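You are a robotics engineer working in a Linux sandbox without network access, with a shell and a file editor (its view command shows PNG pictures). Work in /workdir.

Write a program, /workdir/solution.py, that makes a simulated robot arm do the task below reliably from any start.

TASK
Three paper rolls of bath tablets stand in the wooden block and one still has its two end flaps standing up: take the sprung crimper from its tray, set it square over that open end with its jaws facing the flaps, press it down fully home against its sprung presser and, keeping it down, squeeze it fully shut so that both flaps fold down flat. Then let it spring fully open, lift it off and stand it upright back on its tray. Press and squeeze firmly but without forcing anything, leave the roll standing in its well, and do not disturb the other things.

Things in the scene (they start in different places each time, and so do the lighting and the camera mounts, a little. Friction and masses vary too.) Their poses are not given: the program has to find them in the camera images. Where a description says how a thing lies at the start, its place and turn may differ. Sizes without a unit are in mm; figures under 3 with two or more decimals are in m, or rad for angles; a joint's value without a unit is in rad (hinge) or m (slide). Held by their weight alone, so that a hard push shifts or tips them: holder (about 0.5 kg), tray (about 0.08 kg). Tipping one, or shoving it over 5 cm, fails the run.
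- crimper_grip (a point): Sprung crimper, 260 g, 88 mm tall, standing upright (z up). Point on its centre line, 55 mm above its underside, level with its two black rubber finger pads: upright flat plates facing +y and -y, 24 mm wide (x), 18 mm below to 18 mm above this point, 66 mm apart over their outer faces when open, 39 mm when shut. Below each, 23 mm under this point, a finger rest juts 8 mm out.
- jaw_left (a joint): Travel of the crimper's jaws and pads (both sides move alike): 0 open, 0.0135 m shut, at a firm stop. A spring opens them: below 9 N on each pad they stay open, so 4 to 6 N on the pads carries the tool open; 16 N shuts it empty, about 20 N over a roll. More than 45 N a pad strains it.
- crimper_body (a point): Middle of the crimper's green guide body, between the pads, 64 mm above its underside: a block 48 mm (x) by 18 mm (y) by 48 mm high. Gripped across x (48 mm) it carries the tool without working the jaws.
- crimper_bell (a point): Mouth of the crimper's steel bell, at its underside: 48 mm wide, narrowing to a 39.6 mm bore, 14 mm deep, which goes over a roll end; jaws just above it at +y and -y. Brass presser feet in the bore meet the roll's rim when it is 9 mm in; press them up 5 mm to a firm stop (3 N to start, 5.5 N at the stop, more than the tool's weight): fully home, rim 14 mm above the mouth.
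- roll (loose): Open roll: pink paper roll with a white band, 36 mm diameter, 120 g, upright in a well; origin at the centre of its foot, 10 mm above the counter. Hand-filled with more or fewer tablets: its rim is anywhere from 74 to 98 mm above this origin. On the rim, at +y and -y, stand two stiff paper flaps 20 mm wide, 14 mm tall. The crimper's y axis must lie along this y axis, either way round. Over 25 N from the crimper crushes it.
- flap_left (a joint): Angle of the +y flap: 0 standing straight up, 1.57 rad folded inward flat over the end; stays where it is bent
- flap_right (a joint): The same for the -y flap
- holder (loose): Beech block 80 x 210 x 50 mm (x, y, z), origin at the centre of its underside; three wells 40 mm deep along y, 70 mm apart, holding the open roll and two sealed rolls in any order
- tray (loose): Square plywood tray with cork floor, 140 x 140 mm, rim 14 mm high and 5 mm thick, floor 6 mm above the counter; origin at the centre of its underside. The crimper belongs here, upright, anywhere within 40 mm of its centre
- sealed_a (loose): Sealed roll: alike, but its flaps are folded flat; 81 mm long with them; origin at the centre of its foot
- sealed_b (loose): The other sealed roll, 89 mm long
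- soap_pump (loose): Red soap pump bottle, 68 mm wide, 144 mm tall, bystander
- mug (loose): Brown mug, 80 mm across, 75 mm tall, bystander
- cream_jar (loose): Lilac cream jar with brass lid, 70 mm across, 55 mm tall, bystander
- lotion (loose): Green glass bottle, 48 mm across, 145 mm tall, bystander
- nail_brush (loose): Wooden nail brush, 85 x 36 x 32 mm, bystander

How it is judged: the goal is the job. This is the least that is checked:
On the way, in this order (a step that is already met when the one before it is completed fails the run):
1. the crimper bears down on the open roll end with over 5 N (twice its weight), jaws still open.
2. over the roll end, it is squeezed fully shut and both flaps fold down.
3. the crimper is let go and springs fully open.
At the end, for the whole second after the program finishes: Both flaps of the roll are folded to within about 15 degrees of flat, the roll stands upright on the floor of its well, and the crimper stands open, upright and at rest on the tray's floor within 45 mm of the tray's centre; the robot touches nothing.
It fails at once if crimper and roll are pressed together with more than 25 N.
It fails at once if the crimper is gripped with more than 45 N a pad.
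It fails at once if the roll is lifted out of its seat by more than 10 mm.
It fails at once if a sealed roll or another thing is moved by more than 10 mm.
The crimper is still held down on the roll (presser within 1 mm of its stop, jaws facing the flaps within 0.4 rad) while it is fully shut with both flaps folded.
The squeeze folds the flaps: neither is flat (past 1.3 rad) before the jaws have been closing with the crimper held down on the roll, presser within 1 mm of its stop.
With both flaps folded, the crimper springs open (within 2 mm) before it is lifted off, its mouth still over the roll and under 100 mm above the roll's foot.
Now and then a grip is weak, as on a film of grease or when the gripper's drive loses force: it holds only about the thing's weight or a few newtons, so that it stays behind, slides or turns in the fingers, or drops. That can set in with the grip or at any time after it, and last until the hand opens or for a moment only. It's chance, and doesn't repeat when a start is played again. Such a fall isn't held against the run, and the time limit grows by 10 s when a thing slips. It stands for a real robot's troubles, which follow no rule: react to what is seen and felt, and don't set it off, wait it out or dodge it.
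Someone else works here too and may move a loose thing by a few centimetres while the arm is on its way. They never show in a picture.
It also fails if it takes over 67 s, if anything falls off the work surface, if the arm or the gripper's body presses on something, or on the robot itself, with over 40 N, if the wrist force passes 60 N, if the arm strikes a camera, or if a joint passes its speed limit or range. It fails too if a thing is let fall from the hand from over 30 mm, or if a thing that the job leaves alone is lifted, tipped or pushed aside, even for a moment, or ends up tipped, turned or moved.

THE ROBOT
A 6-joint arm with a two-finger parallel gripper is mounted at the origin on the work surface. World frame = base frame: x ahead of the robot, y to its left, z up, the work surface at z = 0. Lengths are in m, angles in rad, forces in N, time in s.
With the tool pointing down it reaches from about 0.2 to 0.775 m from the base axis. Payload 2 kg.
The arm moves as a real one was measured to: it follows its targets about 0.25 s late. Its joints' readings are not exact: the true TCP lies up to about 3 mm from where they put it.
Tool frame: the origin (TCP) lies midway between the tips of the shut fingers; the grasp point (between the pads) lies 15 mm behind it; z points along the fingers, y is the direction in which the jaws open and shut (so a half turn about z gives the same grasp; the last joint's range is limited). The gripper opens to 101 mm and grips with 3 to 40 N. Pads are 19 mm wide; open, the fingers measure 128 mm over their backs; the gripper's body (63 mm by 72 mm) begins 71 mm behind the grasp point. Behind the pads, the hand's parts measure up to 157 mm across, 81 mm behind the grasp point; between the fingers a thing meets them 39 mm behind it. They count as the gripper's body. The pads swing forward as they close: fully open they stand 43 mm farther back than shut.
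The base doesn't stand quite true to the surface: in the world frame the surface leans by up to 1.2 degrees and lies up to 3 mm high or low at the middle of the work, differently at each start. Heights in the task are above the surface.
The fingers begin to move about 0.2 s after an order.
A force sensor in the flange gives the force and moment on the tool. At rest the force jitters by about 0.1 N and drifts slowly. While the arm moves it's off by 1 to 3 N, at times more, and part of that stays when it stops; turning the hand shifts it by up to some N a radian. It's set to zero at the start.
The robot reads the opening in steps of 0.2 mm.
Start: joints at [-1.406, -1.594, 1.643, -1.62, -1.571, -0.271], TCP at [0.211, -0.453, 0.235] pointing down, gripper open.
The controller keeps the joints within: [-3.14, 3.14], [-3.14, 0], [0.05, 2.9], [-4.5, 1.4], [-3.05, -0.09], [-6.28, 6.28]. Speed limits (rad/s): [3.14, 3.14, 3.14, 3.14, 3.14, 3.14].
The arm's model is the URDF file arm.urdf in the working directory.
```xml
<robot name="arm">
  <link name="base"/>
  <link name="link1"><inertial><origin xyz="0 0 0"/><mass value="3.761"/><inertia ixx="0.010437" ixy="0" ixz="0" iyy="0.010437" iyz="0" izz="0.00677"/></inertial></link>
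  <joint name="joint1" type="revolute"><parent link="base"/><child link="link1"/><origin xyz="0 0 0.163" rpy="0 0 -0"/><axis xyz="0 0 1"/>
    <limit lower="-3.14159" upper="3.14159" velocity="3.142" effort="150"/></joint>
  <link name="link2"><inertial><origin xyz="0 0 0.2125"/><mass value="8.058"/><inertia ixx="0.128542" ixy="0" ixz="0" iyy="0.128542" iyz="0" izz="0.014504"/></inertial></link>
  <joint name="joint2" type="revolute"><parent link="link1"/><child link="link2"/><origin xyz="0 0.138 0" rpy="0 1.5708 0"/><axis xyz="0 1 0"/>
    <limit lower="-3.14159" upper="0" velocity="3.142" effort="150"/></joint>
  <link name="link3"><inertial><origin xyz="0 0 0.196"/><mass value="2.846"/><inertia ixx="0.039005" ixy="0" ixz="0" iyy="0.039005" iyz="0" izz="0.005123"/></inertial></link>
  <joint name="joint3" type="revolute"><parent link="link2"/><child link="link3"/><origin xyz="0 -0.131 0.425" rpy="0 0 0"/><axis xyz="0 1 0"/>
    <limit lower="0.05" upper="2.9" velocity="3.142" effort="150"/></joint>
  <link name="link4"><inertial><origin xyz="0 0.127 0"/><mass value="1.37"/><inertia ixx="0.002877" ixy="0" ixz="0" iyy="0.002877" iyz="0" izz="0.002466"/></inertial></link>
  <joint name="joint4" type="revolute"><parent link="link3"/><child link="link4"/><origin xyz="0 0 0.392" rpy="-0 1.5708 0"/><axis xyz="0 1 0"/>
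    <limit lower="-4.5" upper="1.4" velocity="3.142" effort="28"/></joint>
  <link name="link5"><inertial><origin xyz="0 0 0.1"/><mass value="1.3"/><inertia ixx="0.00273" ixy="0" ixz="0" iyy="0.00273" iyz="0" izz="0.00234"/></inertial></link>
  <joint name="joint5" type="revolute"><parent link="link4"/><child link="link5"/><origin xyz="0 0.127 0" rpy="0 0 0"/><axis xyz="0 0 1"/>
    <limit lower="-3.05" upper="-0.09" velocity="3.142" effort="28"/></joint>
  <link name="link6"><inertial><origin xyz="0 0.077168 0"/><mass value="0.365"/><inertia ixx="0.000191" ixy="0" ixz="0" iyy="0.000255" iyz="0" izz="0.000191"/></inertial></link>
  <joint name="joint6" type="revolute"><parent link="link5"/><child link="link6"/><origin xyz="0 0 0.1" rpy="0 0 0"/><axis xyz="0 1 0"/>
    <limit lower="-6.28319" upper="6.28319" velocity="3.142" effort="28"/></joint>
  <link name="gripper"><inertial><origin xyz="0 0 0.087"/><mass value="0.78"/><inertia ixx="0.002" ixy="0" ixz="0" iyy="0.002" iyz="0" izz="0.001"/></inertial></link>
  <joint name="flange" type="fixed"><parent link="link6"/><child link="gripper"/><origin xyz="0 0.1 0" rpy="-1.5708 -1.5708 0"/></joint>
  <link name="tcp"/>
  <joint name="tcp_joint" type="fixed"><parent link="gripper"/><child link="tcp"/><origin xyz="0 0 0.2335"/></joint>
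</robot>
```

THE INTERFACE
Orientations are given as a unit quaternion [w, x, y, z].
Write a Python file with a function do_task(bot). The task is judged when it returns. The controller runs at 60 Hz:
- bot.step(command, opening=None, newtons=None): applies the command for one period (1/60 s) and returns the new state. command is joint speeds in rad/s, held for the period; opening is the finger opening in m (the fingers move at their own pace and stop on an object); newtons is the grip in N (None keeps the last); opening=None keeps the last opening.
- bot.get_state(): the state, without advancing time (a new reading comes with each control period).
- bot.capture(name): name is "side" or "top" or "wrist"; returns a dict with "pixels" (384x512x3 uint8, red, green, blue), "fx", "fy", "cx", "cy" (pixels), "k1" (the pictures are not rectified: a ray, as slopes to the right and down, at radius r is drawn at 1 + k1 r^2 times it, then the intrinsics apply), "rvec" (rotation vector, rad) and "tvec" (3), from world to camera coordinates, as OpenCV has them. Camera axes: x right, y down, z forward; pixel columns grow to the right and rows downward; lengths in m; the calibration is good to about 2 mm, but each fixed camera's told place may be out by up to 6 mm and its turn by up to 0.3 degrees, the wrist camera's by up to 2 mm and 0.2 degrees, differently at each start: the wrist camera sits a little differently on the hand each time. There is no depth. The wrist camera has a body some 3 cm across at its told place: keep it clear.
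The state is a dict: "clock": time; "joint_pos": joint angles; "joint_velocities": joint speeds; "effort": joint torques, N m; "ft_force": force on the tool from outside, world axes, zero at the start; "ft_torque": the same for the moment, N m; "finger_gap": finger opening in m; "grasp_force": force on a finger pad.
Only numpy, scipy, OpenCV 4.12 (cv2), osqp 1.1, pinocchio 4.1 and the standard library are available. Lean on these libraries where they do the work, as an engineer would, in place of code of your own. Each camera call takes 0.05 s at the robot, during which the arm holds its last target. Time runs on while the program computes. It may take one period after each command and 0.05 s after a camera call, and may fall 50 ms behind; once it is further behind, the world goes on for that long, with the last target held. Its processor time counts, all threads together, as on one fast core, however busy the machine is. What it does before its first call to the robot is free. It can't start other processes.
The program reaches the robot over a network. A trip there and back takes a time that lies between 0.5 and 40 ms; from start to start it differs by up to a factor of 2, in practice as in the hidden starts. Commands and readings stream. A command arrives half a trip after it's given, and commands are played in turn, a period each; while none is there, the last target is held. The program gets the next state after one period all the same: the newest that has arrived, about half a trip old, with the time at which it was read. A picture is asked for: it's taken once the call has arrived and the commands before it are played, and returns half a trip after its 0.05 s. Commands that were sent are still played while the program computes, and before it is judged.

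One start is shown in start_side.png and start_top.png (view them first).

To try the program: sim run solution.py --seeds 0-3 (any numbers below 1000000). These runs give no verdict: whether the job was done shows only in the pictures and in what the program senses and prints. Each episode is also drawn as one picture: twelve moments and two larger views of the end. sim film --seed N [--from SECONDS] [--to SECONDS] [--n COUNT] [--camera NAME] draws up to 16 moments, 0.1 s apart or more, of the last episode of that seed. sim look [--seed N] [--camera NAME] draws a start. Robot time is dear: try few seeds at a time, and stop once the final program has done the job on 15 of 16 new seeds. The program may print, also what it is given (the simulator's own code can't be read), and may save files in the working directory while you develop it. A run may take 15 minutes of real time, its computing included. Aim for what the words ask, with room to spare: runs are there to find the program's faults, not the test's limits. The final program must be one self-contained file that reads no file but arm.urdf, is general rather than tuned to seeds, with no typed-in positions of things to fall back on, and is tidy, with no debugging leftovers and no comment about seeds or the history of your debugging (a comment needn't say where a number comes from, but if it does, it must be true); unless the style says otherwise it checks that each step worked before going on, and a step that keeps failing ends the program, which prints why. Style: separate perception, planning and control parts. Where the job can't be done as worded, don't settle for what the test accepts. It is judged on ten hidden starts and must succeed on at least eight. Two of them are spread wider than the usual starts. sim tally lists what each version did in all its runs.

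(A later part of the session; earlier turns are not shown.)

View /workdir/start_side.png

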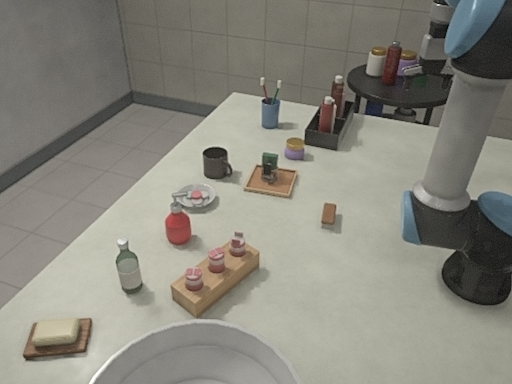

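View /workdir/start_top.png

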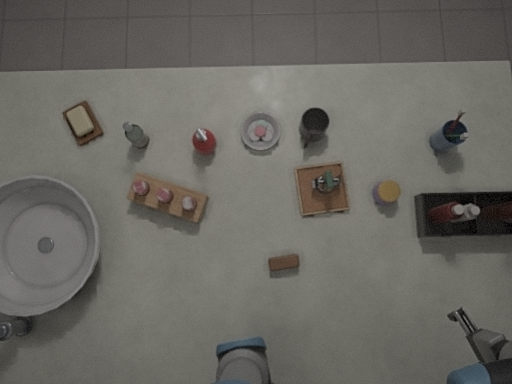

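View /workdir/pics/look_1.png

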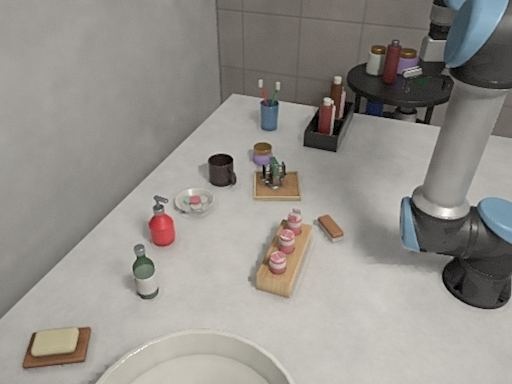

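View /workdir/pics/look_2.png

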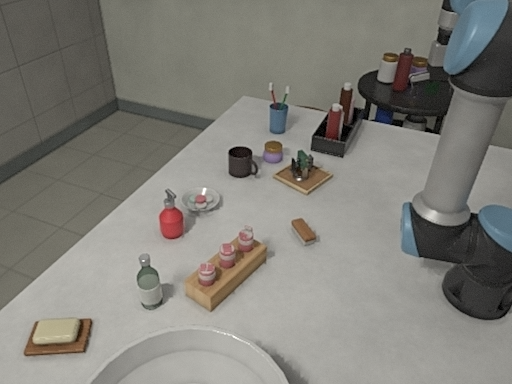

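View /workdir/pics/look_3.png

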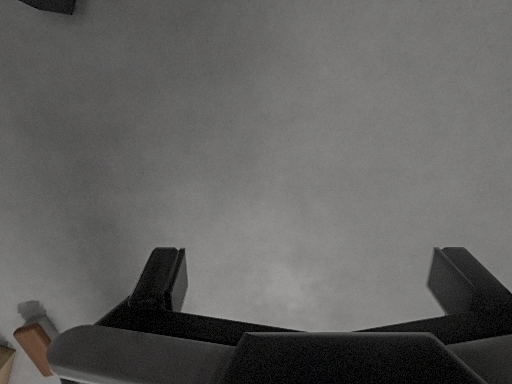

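```bash
cd /workdir; mkdir -p dev data; cat > dev/probe0.py <<'E'
import numpy as np, pickle, time, os, pinocchio as pin, cv2
def do_task(bot):
    s=bot.get_state(); print(s)
    d={n:bot.capture(n) for n in ("top","side","wrist")}
    d['s']=s
    m=pin.buildModelFromUrdf("arm.urdf"); da=m.createData()
    pin.framesForwardKinematics(m,da,np.array(s['joint_pos'])); T=da.oMf[m.getFrameId('tcp')].homogeneous
    print(T.round(4))
    for n in ("top","side","wrist"):
        c=d[n]; print(n,{k:v for k,v in c.items() if k!='pixels'})
        R=cv2.Rodrigues(np.array(c['rvec'],float))[0]; C=np.eye(4); C[:3,:3]=R.T; C[:3,3]=-R.T@np.array(c['tvec'])
        print(C.round(4))
    print((np.linalg.inv(T)@C).round(4))
    print(os.getcwd())
    pickle.dump(d,open('data/p0_%d.pkl'%(time.time()*1000%1e9),'wb'))
E
sim run dev/probe0.py --seeds 0-1; ls data
```

```text
seed 0: ran (1.48 s)
  peaks (forces smoothed over 0.04 s; joint_speed as a share of its limit): {'wrist_N': 0.03, 'joint_speed': 0.0}
  printed:
    {'clock': 0.0, 'joint_pos': array([-1.406316, -1.593912,  1.643436, -1.620288, -1.5708  , -0.271344]), 'joint_velocities': array([ 0.0005075 , -0.00044888, -0.00177104,  0.00023062, -0.00130445,
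           -0.00019255]), 'effort': array([-1.85768576e-01, -2.10152102e+01, -2.25417919e+01, -2.43904795e+00,
           -5.02770909e-03,  7.30271224e-03]), 'ft_force': array([0., 0., 0.]), 'ft_torque': array([-8.31072012e-05, -1.16934487e-03,  7.07348874e-04]), 'grasp_force': 0.0, 'finger_gap': 0.10077599999999999}
    [[ 0.4222 -0.9065 -0.      0.2111]
     [-0.9065 -0.4222  0.     -0.4532]
     [-0.     -0.     -1.      0.235 ]
     [ 0.      0.      0.      1.    ]]
    top {'fx': 430.5437985158405, 'fy': 430.5437985158405, 'cx': 258.0781121864643, 'cy': 186.17355810023562, 'k1': -0.008595422031697117, 'rvec': array([ 2.13175697, -2.110648  ,  0.18097805]), 'tvec': array([-0.02235691,  0.59167423,  1.14133963])}
    [[ 0.0109 -0.9835  0.1804  0.3762]
     [-0.9999 -0.0088  0.0122 -0.031 ]
     [-0.0104 -0.1806 -0.9835  1.2291]
     [ 0.      0.      0.      1.    ]]
    side {'fx': 437.60919257815095, 'fy': 437.60919257815095, 'cx': 252.00365967991272, 'cy': 193.91780754248154, 'k1': -0.00016081575958431485, 'rvec': array([ 0.52745471, -2.6117341 ,  1.28413242]), 'tvec': array([0.53452503, 0.21747616, 1.03519416])}
    [[-0.9201 -0.2329  0.315   0.2164]
     [-0.3916  0.5631 -0.7277  0.8402]
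     [-0.0079 -0.7929 -0.6093  0.8074]
     [ 0.      0.      0.      1.    ]]
    wrist {'fx': 366.4474329295188, 'fy': 366.4474329295188, 'cx': 253.5592775890031, 'cy': 192.38594929373278, 'k1': 0.007599742441578924, 'rvec': array([-0.64874668,  2.92985433,  0.58279728]), 'tvec': array([0.02369206, 0.38555199, 0.60137608])}
    [[-9.065e-01 -3.900e-01 -1.619e-01  2.692e-01]
     [-4.222e-01  8.375e-01  3.468e-01 -5.215e-01]
     [ 3.000e-04  3.828e-01 -9.238e-01  4.080e-01]
     [ 0.000e+00  0.000e+00  0.000e+00  1.000e+00]]
    [[ 1.000e-04 -9.239e-01 -3.827e-01  8.640e-02]
     [ 1.000e+00 -1.000e-04  3.000e-04 -2.390e-02]
     [-3.000e-04 -3.827e-01  9.239e-01 -1.730e-01]
     [ 0.000e+00  0.000e+00  0.000e+00  1.000e+00]]
    /workdir
seed 1: ran (1.51 s)
  peaks (forces smoothed over 0.04 s; joint_speed as a share of its limit): {'wrist_N': 0.03, 'joint_speed': 0.0}
  printed:
    {'clock': 0.0, 'joint_pos': array([-1.406292, -1.593888,  1.6434  , -1.620312, -1.570788, -0.271284]), 'joint_velocities': array([-4.65682476e-04,  5.47770507e-05, -8.14851498e-04, -5.11332683e-04,
            1.51398795e-03,  1.56489247e-03]), 'effort': array([ 3.60295079e-01, -2.14333700e+01, -2.25055264e+01, -2.42028471e+00,
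            4.63578829e-02,  1.70712913e-02]), 'ft_force': array([0., 0., 0.]), 'ft_torque': array([0.01355337, 0.00903506, 0.00510706]), 'grasp_force': 0.0, 'finger_gap': 0.10077599999999999}
    [[ 0.4221 -0.9065  0.      0.2111]
     [-0.9065 -0.4221  0.     -0.4533]
     [-0.     -0.     -1.      0.235 ]
     [ 0.      0.      0.      1.    ]]
    top {'fx': 430.5437985158405, 'fy': 430.5437985158405, 'cx': 258.0781121864643, 'cy': 186.17355810023562, 'k1': -0.008595422031697117, 'rvec': array([ 2.16236709, -2.12599017,  0.2119166 ]), 'tvec': array([-0.03486441,  0.59487902,  1.12651137])}
    [[ 0.0146 -0.9853  0.17    0.3952]
     [-0.9995 -0.0191 -0.025   0.0047]
     [ 0.0279 -0.1695 -0.9851  1.2116]
     [ 0.      0.      0.      1.    ]]
    side {'fx': 437.60919257815095, 'fy': 437.60919257815095, 'cx': 252.00365967991272, 'cy': 193.91780754248154, 'k1': -0.00016081575958431485, 'rvec': array([ 0.50807795, -2.63410167,  1.31631007]), 'tvec': array([0.52699014, 0.2198406 , 1.04181725])}
    [[-0.9308 -0.2307  0.2836  0.2458]
     [-0.3653  0.5567 -0.7461  0.8474]
     [ 0.0142 -0.798  -0.6024  0.7956]
     [ 0.      0.      0.      1.    ]]
    wrist {'fx': 366.4474329295188, 'fy': 366.4474329295188, 'cx': 253.5592775890031, 'cy': 192.38594929373278, 'k1': 0.007599742441578924, 'rvec': array([-0.64874694,  2.92985425,  0.5827975 ]), 'tvec': array([0.02369292, 0.38555196, 0.6013764 ])}
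    [[-9.065e-01 -3.900e-01 -1.619e-01  2.692e-01]
     [-4.222e-01  8.375e-01  3.468e-01 -5.215e-01]
     [ 3.000e-04  3.828e-01 -9.238e-01  4.080e-01]
     [ 0.000e+00  0.000e+00  0.000e+00  1.000e+00]]
    [[ 1.000e-04 -9.239e-01 -3.828e-01  8.640e-02]
     [ 1.000e+00 -0.000e+00  3.000e-04 -2.390e-02]
     [-3.000e-04 -3.828e-01  9.239e-01 -1.730e-01]
     [ 0.000e+00  0.000e+00  0.000e+00  1.000e+00]]
    /workdir
2 run
p0_217127474.pkl
p0_217128738.pkl
```

```bash
cd /workdir; for s in 3 4 5 6 7 8 9 10 11 12 13 14; do f=$(sim look --seed $s --camera top | awk '{print $2}'); cp $f data/top_$s.png; done
python - <<'E'
import cv2,numpy as np,pickle,glob
for i,f in enumerate(sorted(glob.glob('data/p0_*'))):
    d=pickle.load(open(f,'rb')); cv2.imwrite(f'data/top_{i}.png',d['top']['pixels'][...,::-1])
ims=[cv2.imread(f'data/top_{s}.png') for s in [0,1,3,4,5,6,7,8,9,10,11,12]]
print(ims[2].shape)
ims=[cv2.resize(i[70:330,70:450],None,fx=1.5,fy=1.5) for i in ims]
cv2.imwrite('pics/m.png',np.vstack([np.hstack(ims[i*3:i*3+3]) for i in range(4)]))
E
```

View /workdir/pics/m.png

```text
(384, 512, 3)
```

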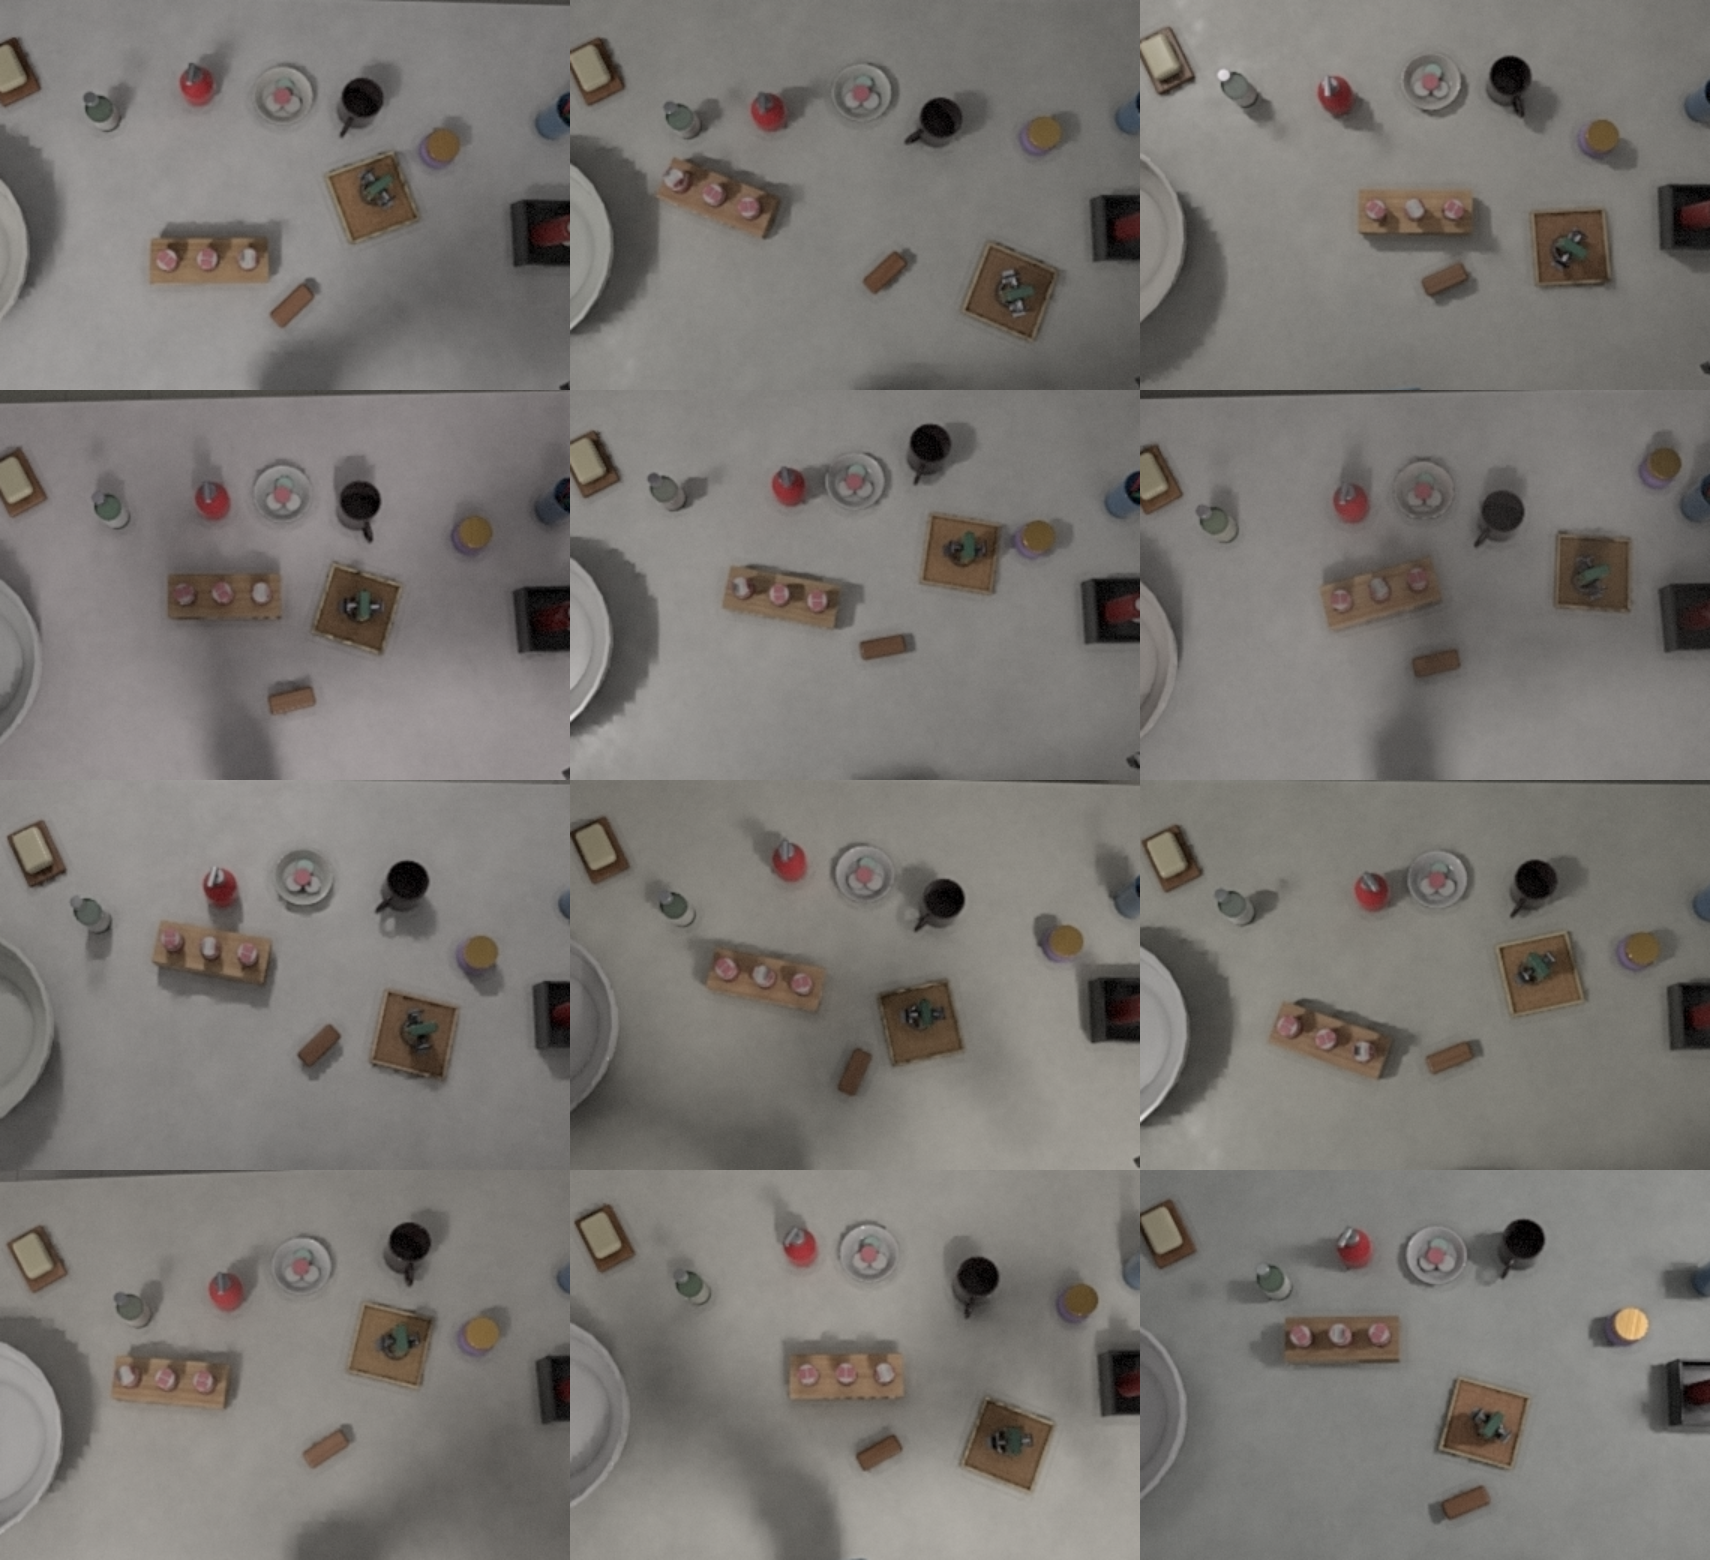

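```bash
cd /workdir; cat > dev/base.py <<'E'
import numpy as np, pickle, time, pinocchio as pin, cv2
DT=1/60
class Cam:
    def __init__(s,c):
        s.img=np.asarray(c['pixels']); s.f=np.array([c['fx'],c['fy']]); s.c=np.array([c['cx'],c['cy']]); s.k1=c['k1']
        s.R=cv2.Rodrigues(np.array(c['rvec'],float))[0]; s.t=np.array(c['tvec'],float); s.pos=-s.R.T@s.t
    def project(s,P):
        p=P@s.R.T+s.t; u=p[...,:2]/p[...,2:]
        return u*(1+s.k1*(u*u).sum(-1,keepdims=True))*s.f+s.c
    def ortho(s,x0,x1,y0,y1,z,res):
        X,Y=np.meshgrid(np.arange(x0,x1,res),np.arange(y0,y1,res),indexing='ij')
        uv=s.project(np.stack([X,Y,np.full_like(X,z)],-1)).astype(np.float32)
        return cv2.remap(s.img,uv[...,0],uv[...,1],cv2.INTER_LINEAR)
def coarse(cam):
    out={}
    for name,z,size in (('holder',.05,(.08,.21)),('tray',.01,(.14,.14))):
        res=.003; o=cam.ortho(.2,.85,-.5,.55,z,res)
        h=cv2.cvtColor(cv2.GaussianBlur(o,(3,3),0),cv2.COLOR_RGB2HSV)
        m=((h[...,0]>5)&(h[...,0]<25)&(h[...,1]>70)).astype(np.uint8)
        m=cv2.morphologyEx(m,cv2.MORPH_CLOSE,np.ones((3,3)))
        best=None
        for c in cv2.findContours(m,cv2.RETR_EXTERNAL,cv2.CHAIN_APPROX_NONE)[0]:
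            (cx,cy),(w,hh),a=cv2.minAreaRect(c)
            e=np.abs(np.sort([w,hh])*res-size).sum()
            if best is None or e<best[0]: best=(e,np.array([.2+cy*res,-.5+cx*res]))
        out[name]=best
    return out
def down(yaw):
    c,s=np.cos(yaw),np.sin(yaw)
    return np.array([[c,s,0],[s,-c,0],[0,0,-1.]])
class Arm:
    def __init__(s,bot):
        s.m=pin.buildModelFromUrdf('arm.urdf'); s.d=s.m.createData(); s.f=s.m.getFrameId('tcp')
        s.bot=bot; s.s=bot.get_state(); s.q=np.array(s.s['joint_pos']); s.log=[]
        T=s.fk(s.q); s.p=T[:3,3].copy(); s.yaw=np.arctan2(T[1,0],T[0,0]); s.cmd=(None,None)
    def fk(s,q):
        pin.framesForwardKinematics(s.m,s.d,q); return s.d.oMf[s.f].homogeneous
    def go(s,p,yaw,o=None,n=None):
        q=s.q.copy(); R=down(yaw)
        for _ in range(3):
            T=s.fk(q); e=np.r_[p-T[:3,3],pin.log3(R@T[:3,:3].T)]
            q=q+np.linalg.solve(pin.computeFrameJacobian(s.m,s.d,q,s.f,pin.LOCAL_WORLD_ALIGNED),e)
        s.s=s.bot.step((q-s.q)/DT,o,n); s.q=q; s.p=np.array(p); s.yaw=yaw
        s.log.append(dict(s.s,p=s.p,q=q,T=s.fk(np.array(s.s['joint_pos'])),o=o,n=n))
    def move(s,p,yaw,T=None,o=None):
        p0,y0=s.p.copy(),s.yaw; p=np.array(p)
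        T=T or max(.5,np.linalg.norm(p-p0)/.3,abs(yaw-y0)/1.2); n=int(T*60)
        for i in range(1,n+1):
            u=i/n; u=u**3*(10-15*u+6*u*u); s.go(p0+u*(p-p0),y0+u*(yaw-y0),o)
    def wait(s,T,o=None,n=None):
        for _ in range(int(T*60)): s.go(s.p,s.yaw,o,n)
E
cat dev/base.py > dev/probe1.py; cat >> dev/probe1.py <<'E'
def do_task(bot):
    a=Arm(bot); D={'top':bot.capture('top'),'side':bot.capture('side'),'v':[]}
    c=coarse(Cam(D['top'])); print(c); D['c']=c
    def snap(tag):
        a.wait(.5); D['v'].append((tag,bot.capture('wrist'),a.log[-1]))
    for name,z,yaws in (('tray',.13,(-1.5,0,1.5)),('holder',.17,(1.5,0,-1.5))):
        for y in yaws:
            a.move(np.r_[c[name][1]+down(y)[:2,:2]@[-.02,.024],z+.0*abs(y)],y); snap(name)
        a.move(np.r_[a.p[:2],.2],a.yaw)
    for o in (.08,.066,.052,.039,.02,0):
        a.wait(.3,o,5); snap('gap')
    D['log']=a.log
    pickle.dump(D,open('data/p1_%d.pkl'%(c['tray'][1][0]*1e4),'wb'))
E
sim run dev/probe1.py --seeds 0-1; ls data
```

```text
seed 0: ran (18.75 s, 0.07 s of it while the program computed)
  peaks (forces smoothed over 0.04 s; joint_speed as a share of its limit): {'wrist_N': 1.69, 'joint_speed': 0.68}
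  printed:
    {'holder': (np.float64(0.006568716049194359), array([0.5490218 , 0.22868217])), 'tray': (np.float64(0.015030193328857439), array([ 0.38313553, -0.31079745]))}
seed 1: ran (18.8 s, 0.18 s of it while the program computed)
  peaks (forces smoothed over 0.04 s; joint_speed as a share of its limit): {'wrist_N': 1.42, 'joint_speed': 0.69}
  printed:
    {'holder': (np.float64(0.008686290740966787), array([0.43954778, 0.1033988 ])), 'tray': (np.float64(0.0149018020629883), array([ 0.56302055, -0.19605483]))}
seed 0 drawn, picture: /workdir/pics/film_4_0.png
seed 1 drawn, picture: /workdir/pics/film_4_1.png
2 run
p0_217127474.pkl
p0_217128738.pkl
p1_3831.pkl
p1_5630.pkl
top_0.png
top_1.png
top_10.png
top_11.png
top_12.png
top_13.png
top_14.png
top_3.png
top_4.png
top_5.png
top_6.png
top_7.png
top_8.png
top_9.png
```

```bash
cd /workdir; python - <<'E'
import cv2,numpy as np,pickle,glob
for k in ('3831','5630'):
    D=pickle.load(open(f'data/p1_{k}.pkl','rb'))
    ims=[v[1]['pixels'][...,::-1] for v in D['v']]
    cv2.imwrite(f'pics/m{k}.png',np.vstack([np.hstack(ims[i*3:i*3+3]) for i in range(4 if k=='3831' else 2)]))
E
```

View /workdir/pics/m3831.png

View /workdir/pics/m5630.png

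View /workdir/pics/film_4_0.png

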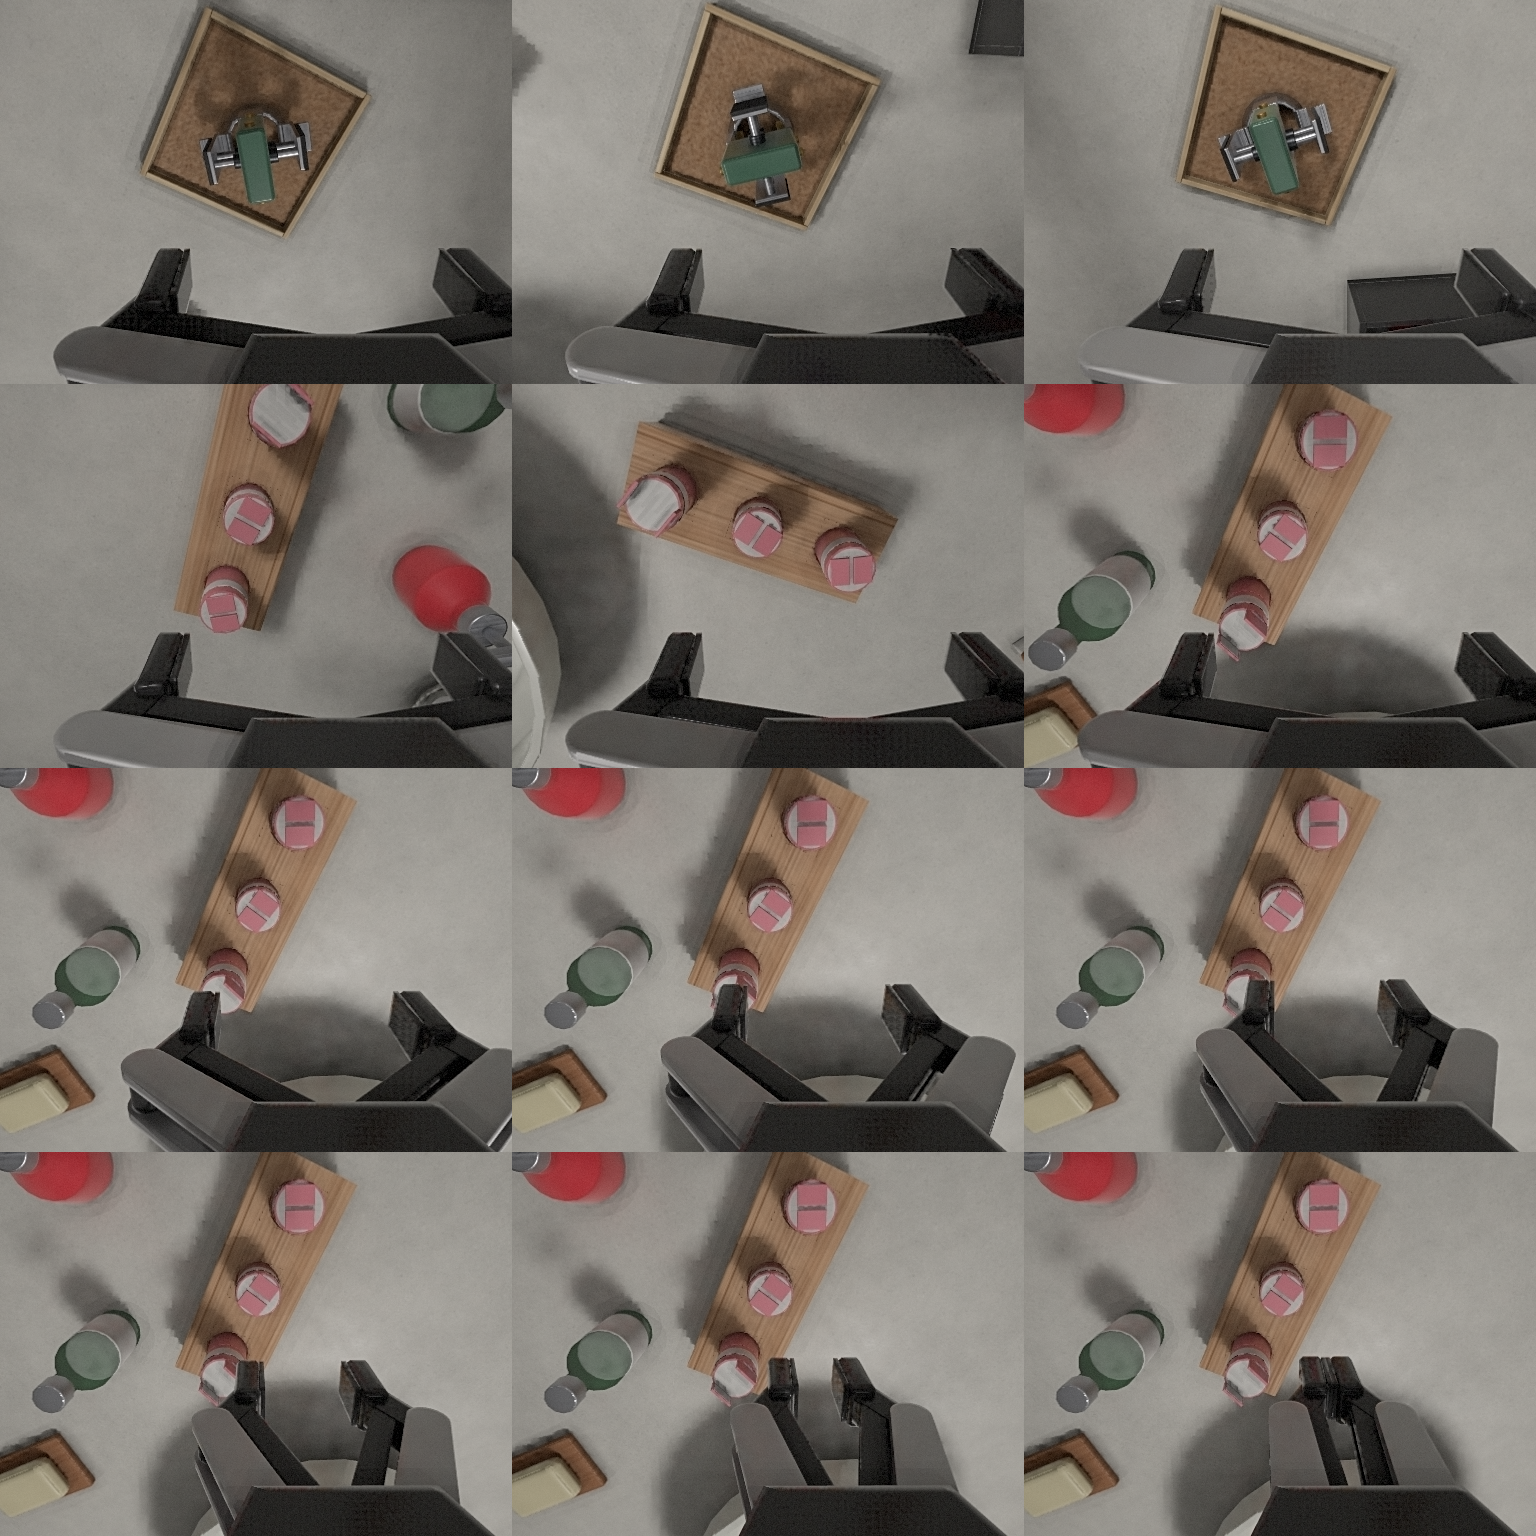

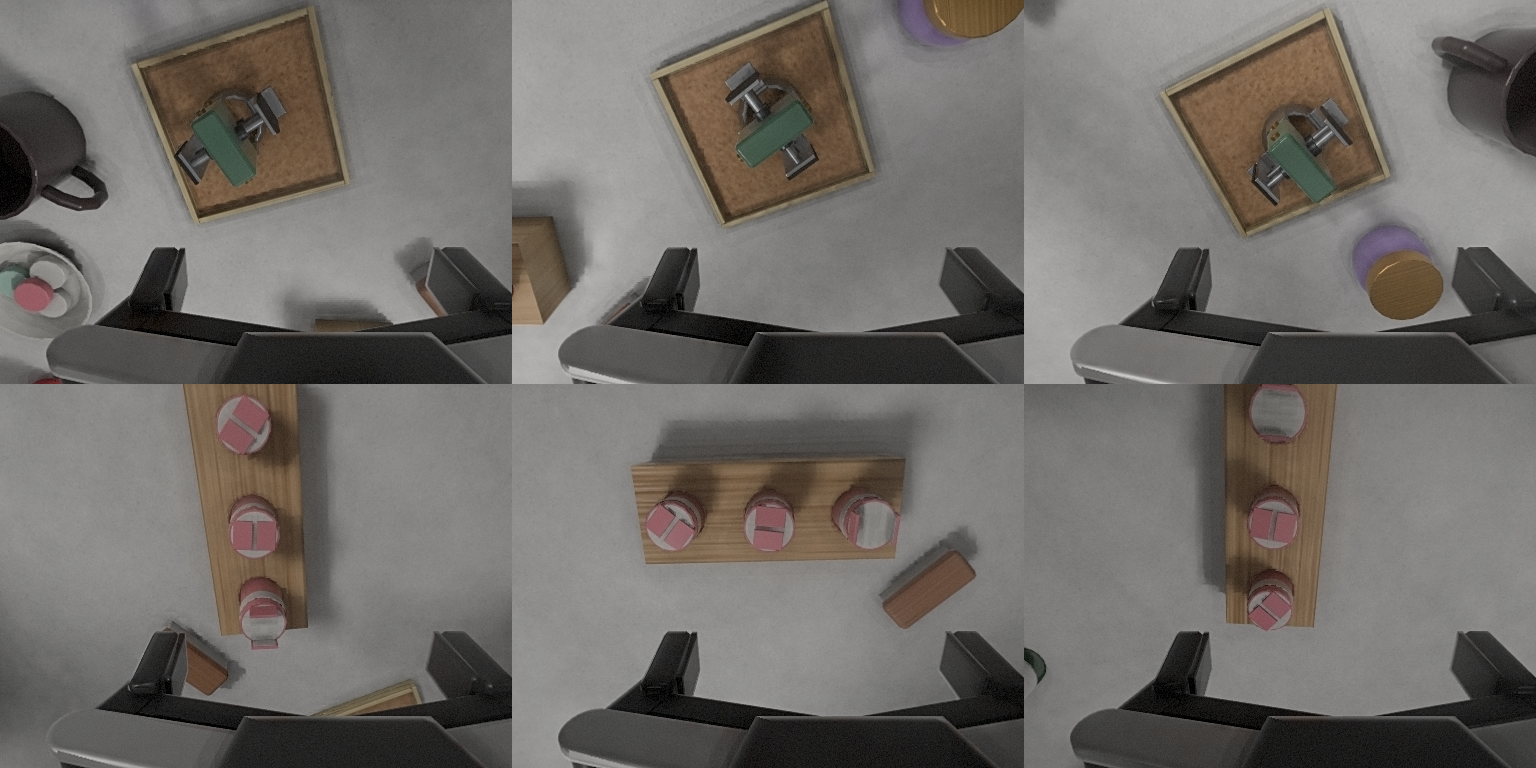

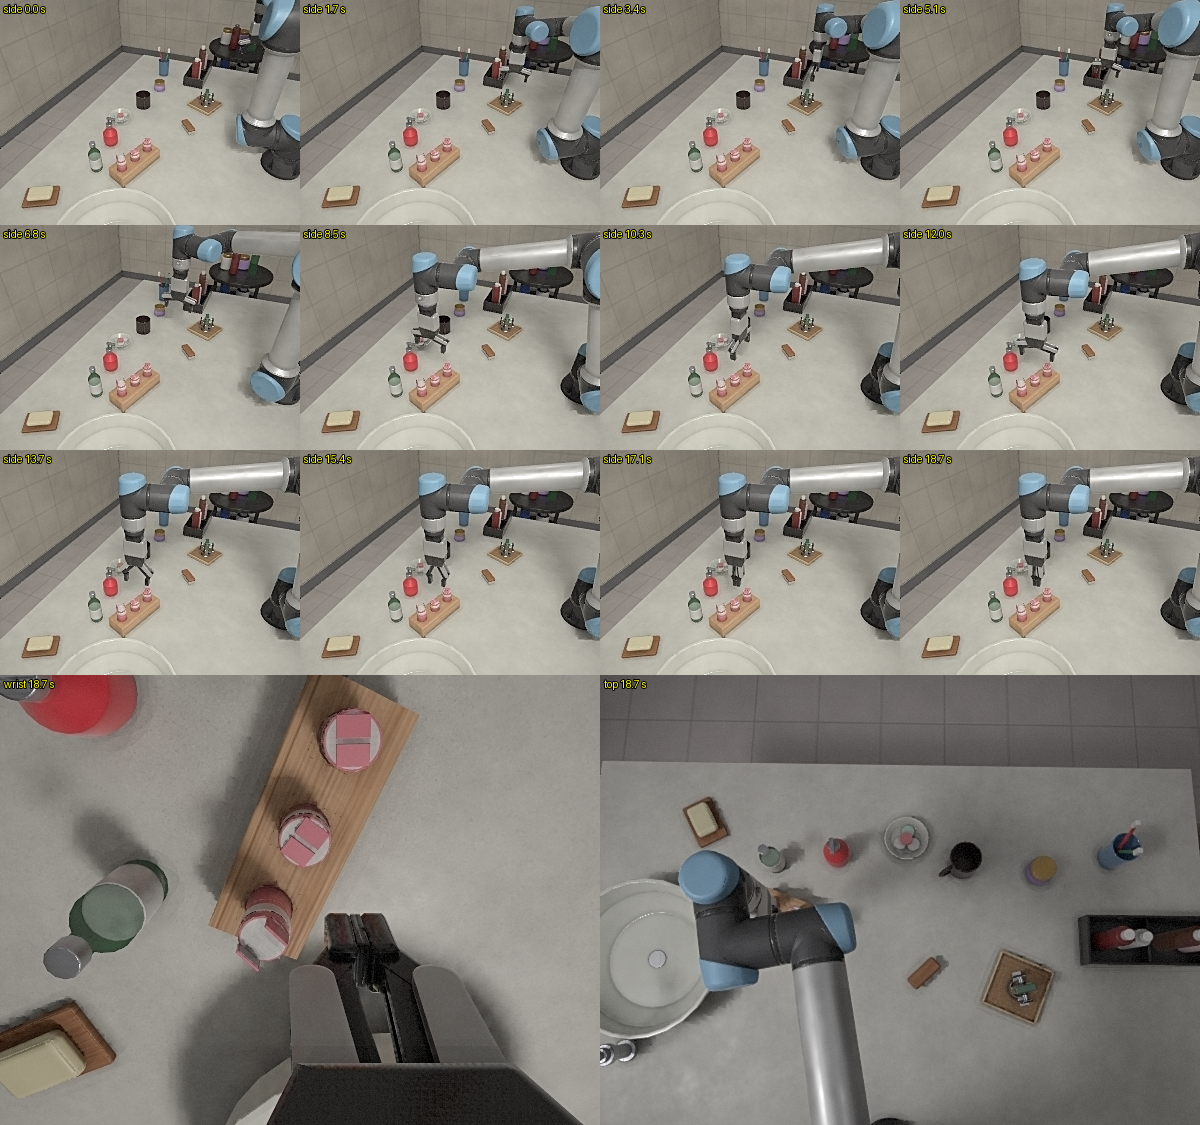

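```bash
cd /workdir; python - <<'E'
import cv2,numpy as np,pickle,glob
A=pickle.load(open('data/p1_3831.pkl','rb'));B=pickle.load(open('data/p1_5630.pkl','rb'))
def crop(D,i,u,v,r,cam=None):
    im=(D[cam] if cam else D['v'][i][1])['pixels'][...,::-1]; im=cv2.copyMakeBorder(im,r,r,r,r,0)
    return cv2.resize(im[v:v+2*r,u:u+2*r],(500,500),interpolation=cv2.INTER_CUBIC)
rows=[[crop(A,0,255,155,70),crop(A,1,248,145,70),crop(B,1,260,125,70)],
[crop(A,3,280,30,45),crop(A,4,143,117,45),crop(A,5,220,235,45)],
[crop(B,3,262,232,45),crop(B,4,357,137,45),crop(B,5,254,30,45)]]
cv2.imwrite('pics/m.png',np.vstack([np.hstack(r) for r in rows]))
L=A['log']; t=np.array([l['clock'] for l in L]); p=np.array([l['p'] for l in L]); T=np.array([l['T'][:3,3] for l in L])
for i in list(range(0,130,4)): print(round(t[i],3),(p[i]*1e3).round(1),(T[i]*1e3).round(1),L[i]['ft_force'].round(2))
for l in L[-290:-140:2]: print(round(l['clock'],3),l['o'],round(l['finger_gap'],4),l['grasp_force'])
for v in A['v']: print(v[2]['ft_force'].round(2), v[2]['ft_torque'].round(3),((v[2]['T'][:3,3]-v[2]['p'])*1e3).round(2))
E
```

View /workdir/pics/m.png

```text
0.208 [ 211.1 -453.2  235. ] [ 211.1 -453.3  235. ] [-0.01  0.02  0.06]
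0.275 [ 212.5 -451.7  234. ] [ 211.1 -453.3  235. ] [0.02 0.03 0.07]
0.342 [ 218.2 -445.4  229.9] [ 211.2 -453.2  234.9] [-0.34 -0.07  0.29]
0.408 [ 229.6 -432.9  221.7] [ 211.9 -452.4  234.4] [-0.98 -0.81  0.66]
0.475 [ 246.5 -414.4  209.6] [ 214.5 -449.6  232.5] [-0.67 -1.27  0.02]
0.542 [ 267.4 -391.5  194.7] [ 220.4 -443.6  228.5] [-1.82 -1.26 -0.46]
0.608 [ 290.1 -366.6  178.4] [ 230.4 -433.5  221.6] [-2.08 -1.03  1.02]
0.675 [ 312.3 -342.4  162.6] [ 244.5 -419.2  212. ] [-2.66 -0.54  1.02]
0.742 [ 331.4 -321.5  148.9] [ 262.  -401.6  200. ] [-2.53 -1.65  0.27]
0.808 [ 345.6 -305.8  138.7] [ 281.4 -381.7  186.7] [-1.07 -0.98 -0.22]
0.875 [ 354.2 -296.5  132.6] [ 300.6 -361.4  173.1] [ 0.9  -0.32 -1.06]
0.942 [ 357.5 -292.9  130.2] [ 317.7 -342.4  160.8] [ 1.13 -1.07 -1.46]
1.008 [ 357.8 -292.5  130. ] [ 331.5 -326.3  150.5] [ 2.74  0.86 -1.18]
1.075 [ 357.8 -292.5  130. ] [ 341.3 -314.2  143. ] [ 1.84  1.2  -0.47]
1.142 [ 357.8 -292.5  130. ] [ 347.8 -305.9  138. ] [ 2.08  0.56 -0.47]
1.208 [ 357.8 -292.5  130. ] [ 351.8 -300.6  134.9] [ 2.36  0.43 -0.6 ]
1.275 [ 357.8 -292.5  130. ] [ 354.3 -297.4  132.9] [ 1.42 -0.65  0.24]
1.342 [ 357.8 -292.5  130. ] [ 355.7 -295.4  131.7] [ 1.3  -0.47 -0.53]
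1.408 [ 357.8 -292.5  130. ] [ 356.6 -294.2  131. ] [ 1.57 -0.07 -0.37]
1.475 [ 357.8 -292.5  130. ] [ 357.1 -293.5  130.6] [ 1.43 -0.54 -0.13]
1.608 [ 357.8 -292.6  130. ] [ 357.5 -292.9  130.2] [ 1.49 -0.4   0.08]
1.675 [ 357.8 -292.8  130. ] [ 357.7 -292.8  130.1] [ 1.42 -0.59 -0.03]
1.742 [ 357.9 -293.6  130. ] [ 357.7 -292.7  130.1] [ 1.54 -0.47  0.09]
1.808 [ 358.1 -295.   130. ] [ 357.8 -292.8  130.1] [ 1.54 -0.38 -0.27]
1.875 [ 358.4 -297.1  130. ] [ 357.8 -293.1  130. ] [ 1.47 -0.37 -0.09]
1.942 [ 358.7 -299.8  130. ] [ 357.9 -293.8  130. ] [ 2.   -0.2  -0.29]
2.008 [ 359.1 -303.1  130. ] [ 358.1 -295.   130. ] [ 1.29 -0.25 -0.13]
2.075 [ 359.6 -306.9  130. ] [ 358.3 -296.7  130. ] [ 0.67  0.01 -0.41]
2.142 [ 360.1 -311.   130. ] [ 358.6 -299.1  130. ] [-0.08  1.15 -0.11]
2.208 [ 360.7 -315.3  130. ] [ 359.  -301.9  130. ] [-1.67  0.55 -0.01]
2.275 [ 361.2 -319.4  130. ] [ 359.4 -305.2  130.1] [-0.17  1.18  0.34]
2.342 [ 361.7 -323.3  130. ] [ 359.9 -308.8  130.1] [-0.71  1.32 -0.39]
2.408 [ 362.1 -326.7  130. ] [ 360.4 -312.6  130.1] [-1.25  0.47 -0.48]
12.25 None 0.1008 0.0
12.283 0.08 0.1008 0.0
12.317 0.08 0.1008 0.0
12.35 0.08 0.1008 0.0
12.383 0.08 0.1008 0.0
12.417 0.08 0.1008 0.0
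12.45 0.08 0.1008 0.0
12.483 0.08 0.1005 0.0
12.517 0.08 0.0988 0.0
12.55 0.08 0.0966 0.0
12.583 None 0.0941 0.0
12.617 None 0.0911 0.0
12.65 None 0.0879 0.0
12.683 None 0.084 0.0
12.717 None 0.0805 0.0
12.75 None 0.08 0.0
12.783 None 0.08 0.0
12.817 None 0.08 0.0
12.85 None 0.08 0.0
12.883 None 0.08 0.0
12.917 None 0.08 0.0
12.95 None 0.08 0.0
12.983 None 0.08 0.0
13.017 None 0.08 0.0
13.05 None 0.08 0.0
13.142 0.066 0.08 0.0
13.175 0.066 0.08 0.0
13.208 0.066 0.08 0.0
13.242 0.066 0.08 0.0
13.275 0.066 0.08 0.0
13.308 0.066 0.08 0.0
13.342 0.066 0.0795 0.0
13.375 0.066 0.0761 0.0
13.408 0.066 0.0719 0.0
13.442 None 0.0677 0.0
13.475 None 0.0662 0.0
13.508 None 0.0659 0.0
13.542 None 0.0659 0.0
13.575 None 0.0659 0.0
13.608 None 0.0659 0.0
13.642 None 0.0659 0.0
13.675 None 0.0659 0.0
13.708 None 0.0659 0.0
13.742 None 0.0659 0.0
13.775 None 0.0659 0.0
13.808 None 0.0659 0.0
13.842 None 0.0659 0.0
13.875 None 0.0659 0.0
13.908 None 0.0659 0.0
14.008 0.052 0.0659 0.0
14.042 0.052 0.0659 0.0
14.075 0.052 0.0659 0.0
14.108 0.052 0.0659 0.0
14.142 0.052 0.0659 0.0
14.175 0.052 0.0659 0.0
14.208 0.052 0.0657 0.0
14.242 0.052 0.062 0.0
14.275 0.052 0.0578 0.0
14.308 None 0.0536 0.0
14.342 None 0.0521 0.0
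14.375 None 0.0521 0.0
14.408 None 0.0521 0.0
14.442 None 0.0521 0.0
14.475 None 0.0521 0.0
14.508 None 0.0521 0.0
14.542 None 0.0521 0.0
14.575 None 0.0521 0.0
14.608 None 0.0521 0.0
14.642 None 0.0521 0.0
14.675 None 0.0521 0.0
14.708 None 0.0521 0.0
14.742 None 0.0521 0.0
14.775 None 0.0521 0.0
14.875 0.039 0.0521 0.0
14.908 0.039 0.0521 0.0
[ 1.55 -0.53 -0.13] [-0.012 -0.046 -0.016] [-0.63 -0.88  0.53]
[-4.78 -1.68 -0.34] [-0.05   0.177  0.063] [-0.01  0.06  0.01]
[-5.02 -8.63 -0.37] [-0.283  0.165  0.1  ] [-0.06 -0.    0.01]
[-4.15 -8.66  0.01] [-0.305  0.137  0.081] [-0.12 -0.39 -0.01]
[-4.74 -2.36 -0.11] [-0.078  0.161  0.021] [0.1  0.02 0.02]
[ 1.56 -0.82 -0.21] [-0.028 -0.042  0.007] [ 0.02 -0.06 -0.01]
[ 2.09 -0.31 -0.31] [-0.025 -0.061 -0.002] [ 0.01  0.02 -0.03]
[ 1.94 -0.47 -0.13] [-0.03  -0.056  0.006] [ 0.    0.01 -0.01]
[ 1.75 -0.46 -0.33] [-0.002 -0.073 -0.004] [ 0.03 -0.01  0.01]
[ 1.86 -0.43 -0.48] [-0.015 -0.067 -0.01 ] [0.02 0.   0.02]
[ 1.75 -0.31 -0.13] [-0.033 -0.06   0.001] [0.01 0.02 0.01]
[ 1.98 -0.5  -0.17] [-0.019 -0.071 -0.012] [0.02 0.01 0.02]
```

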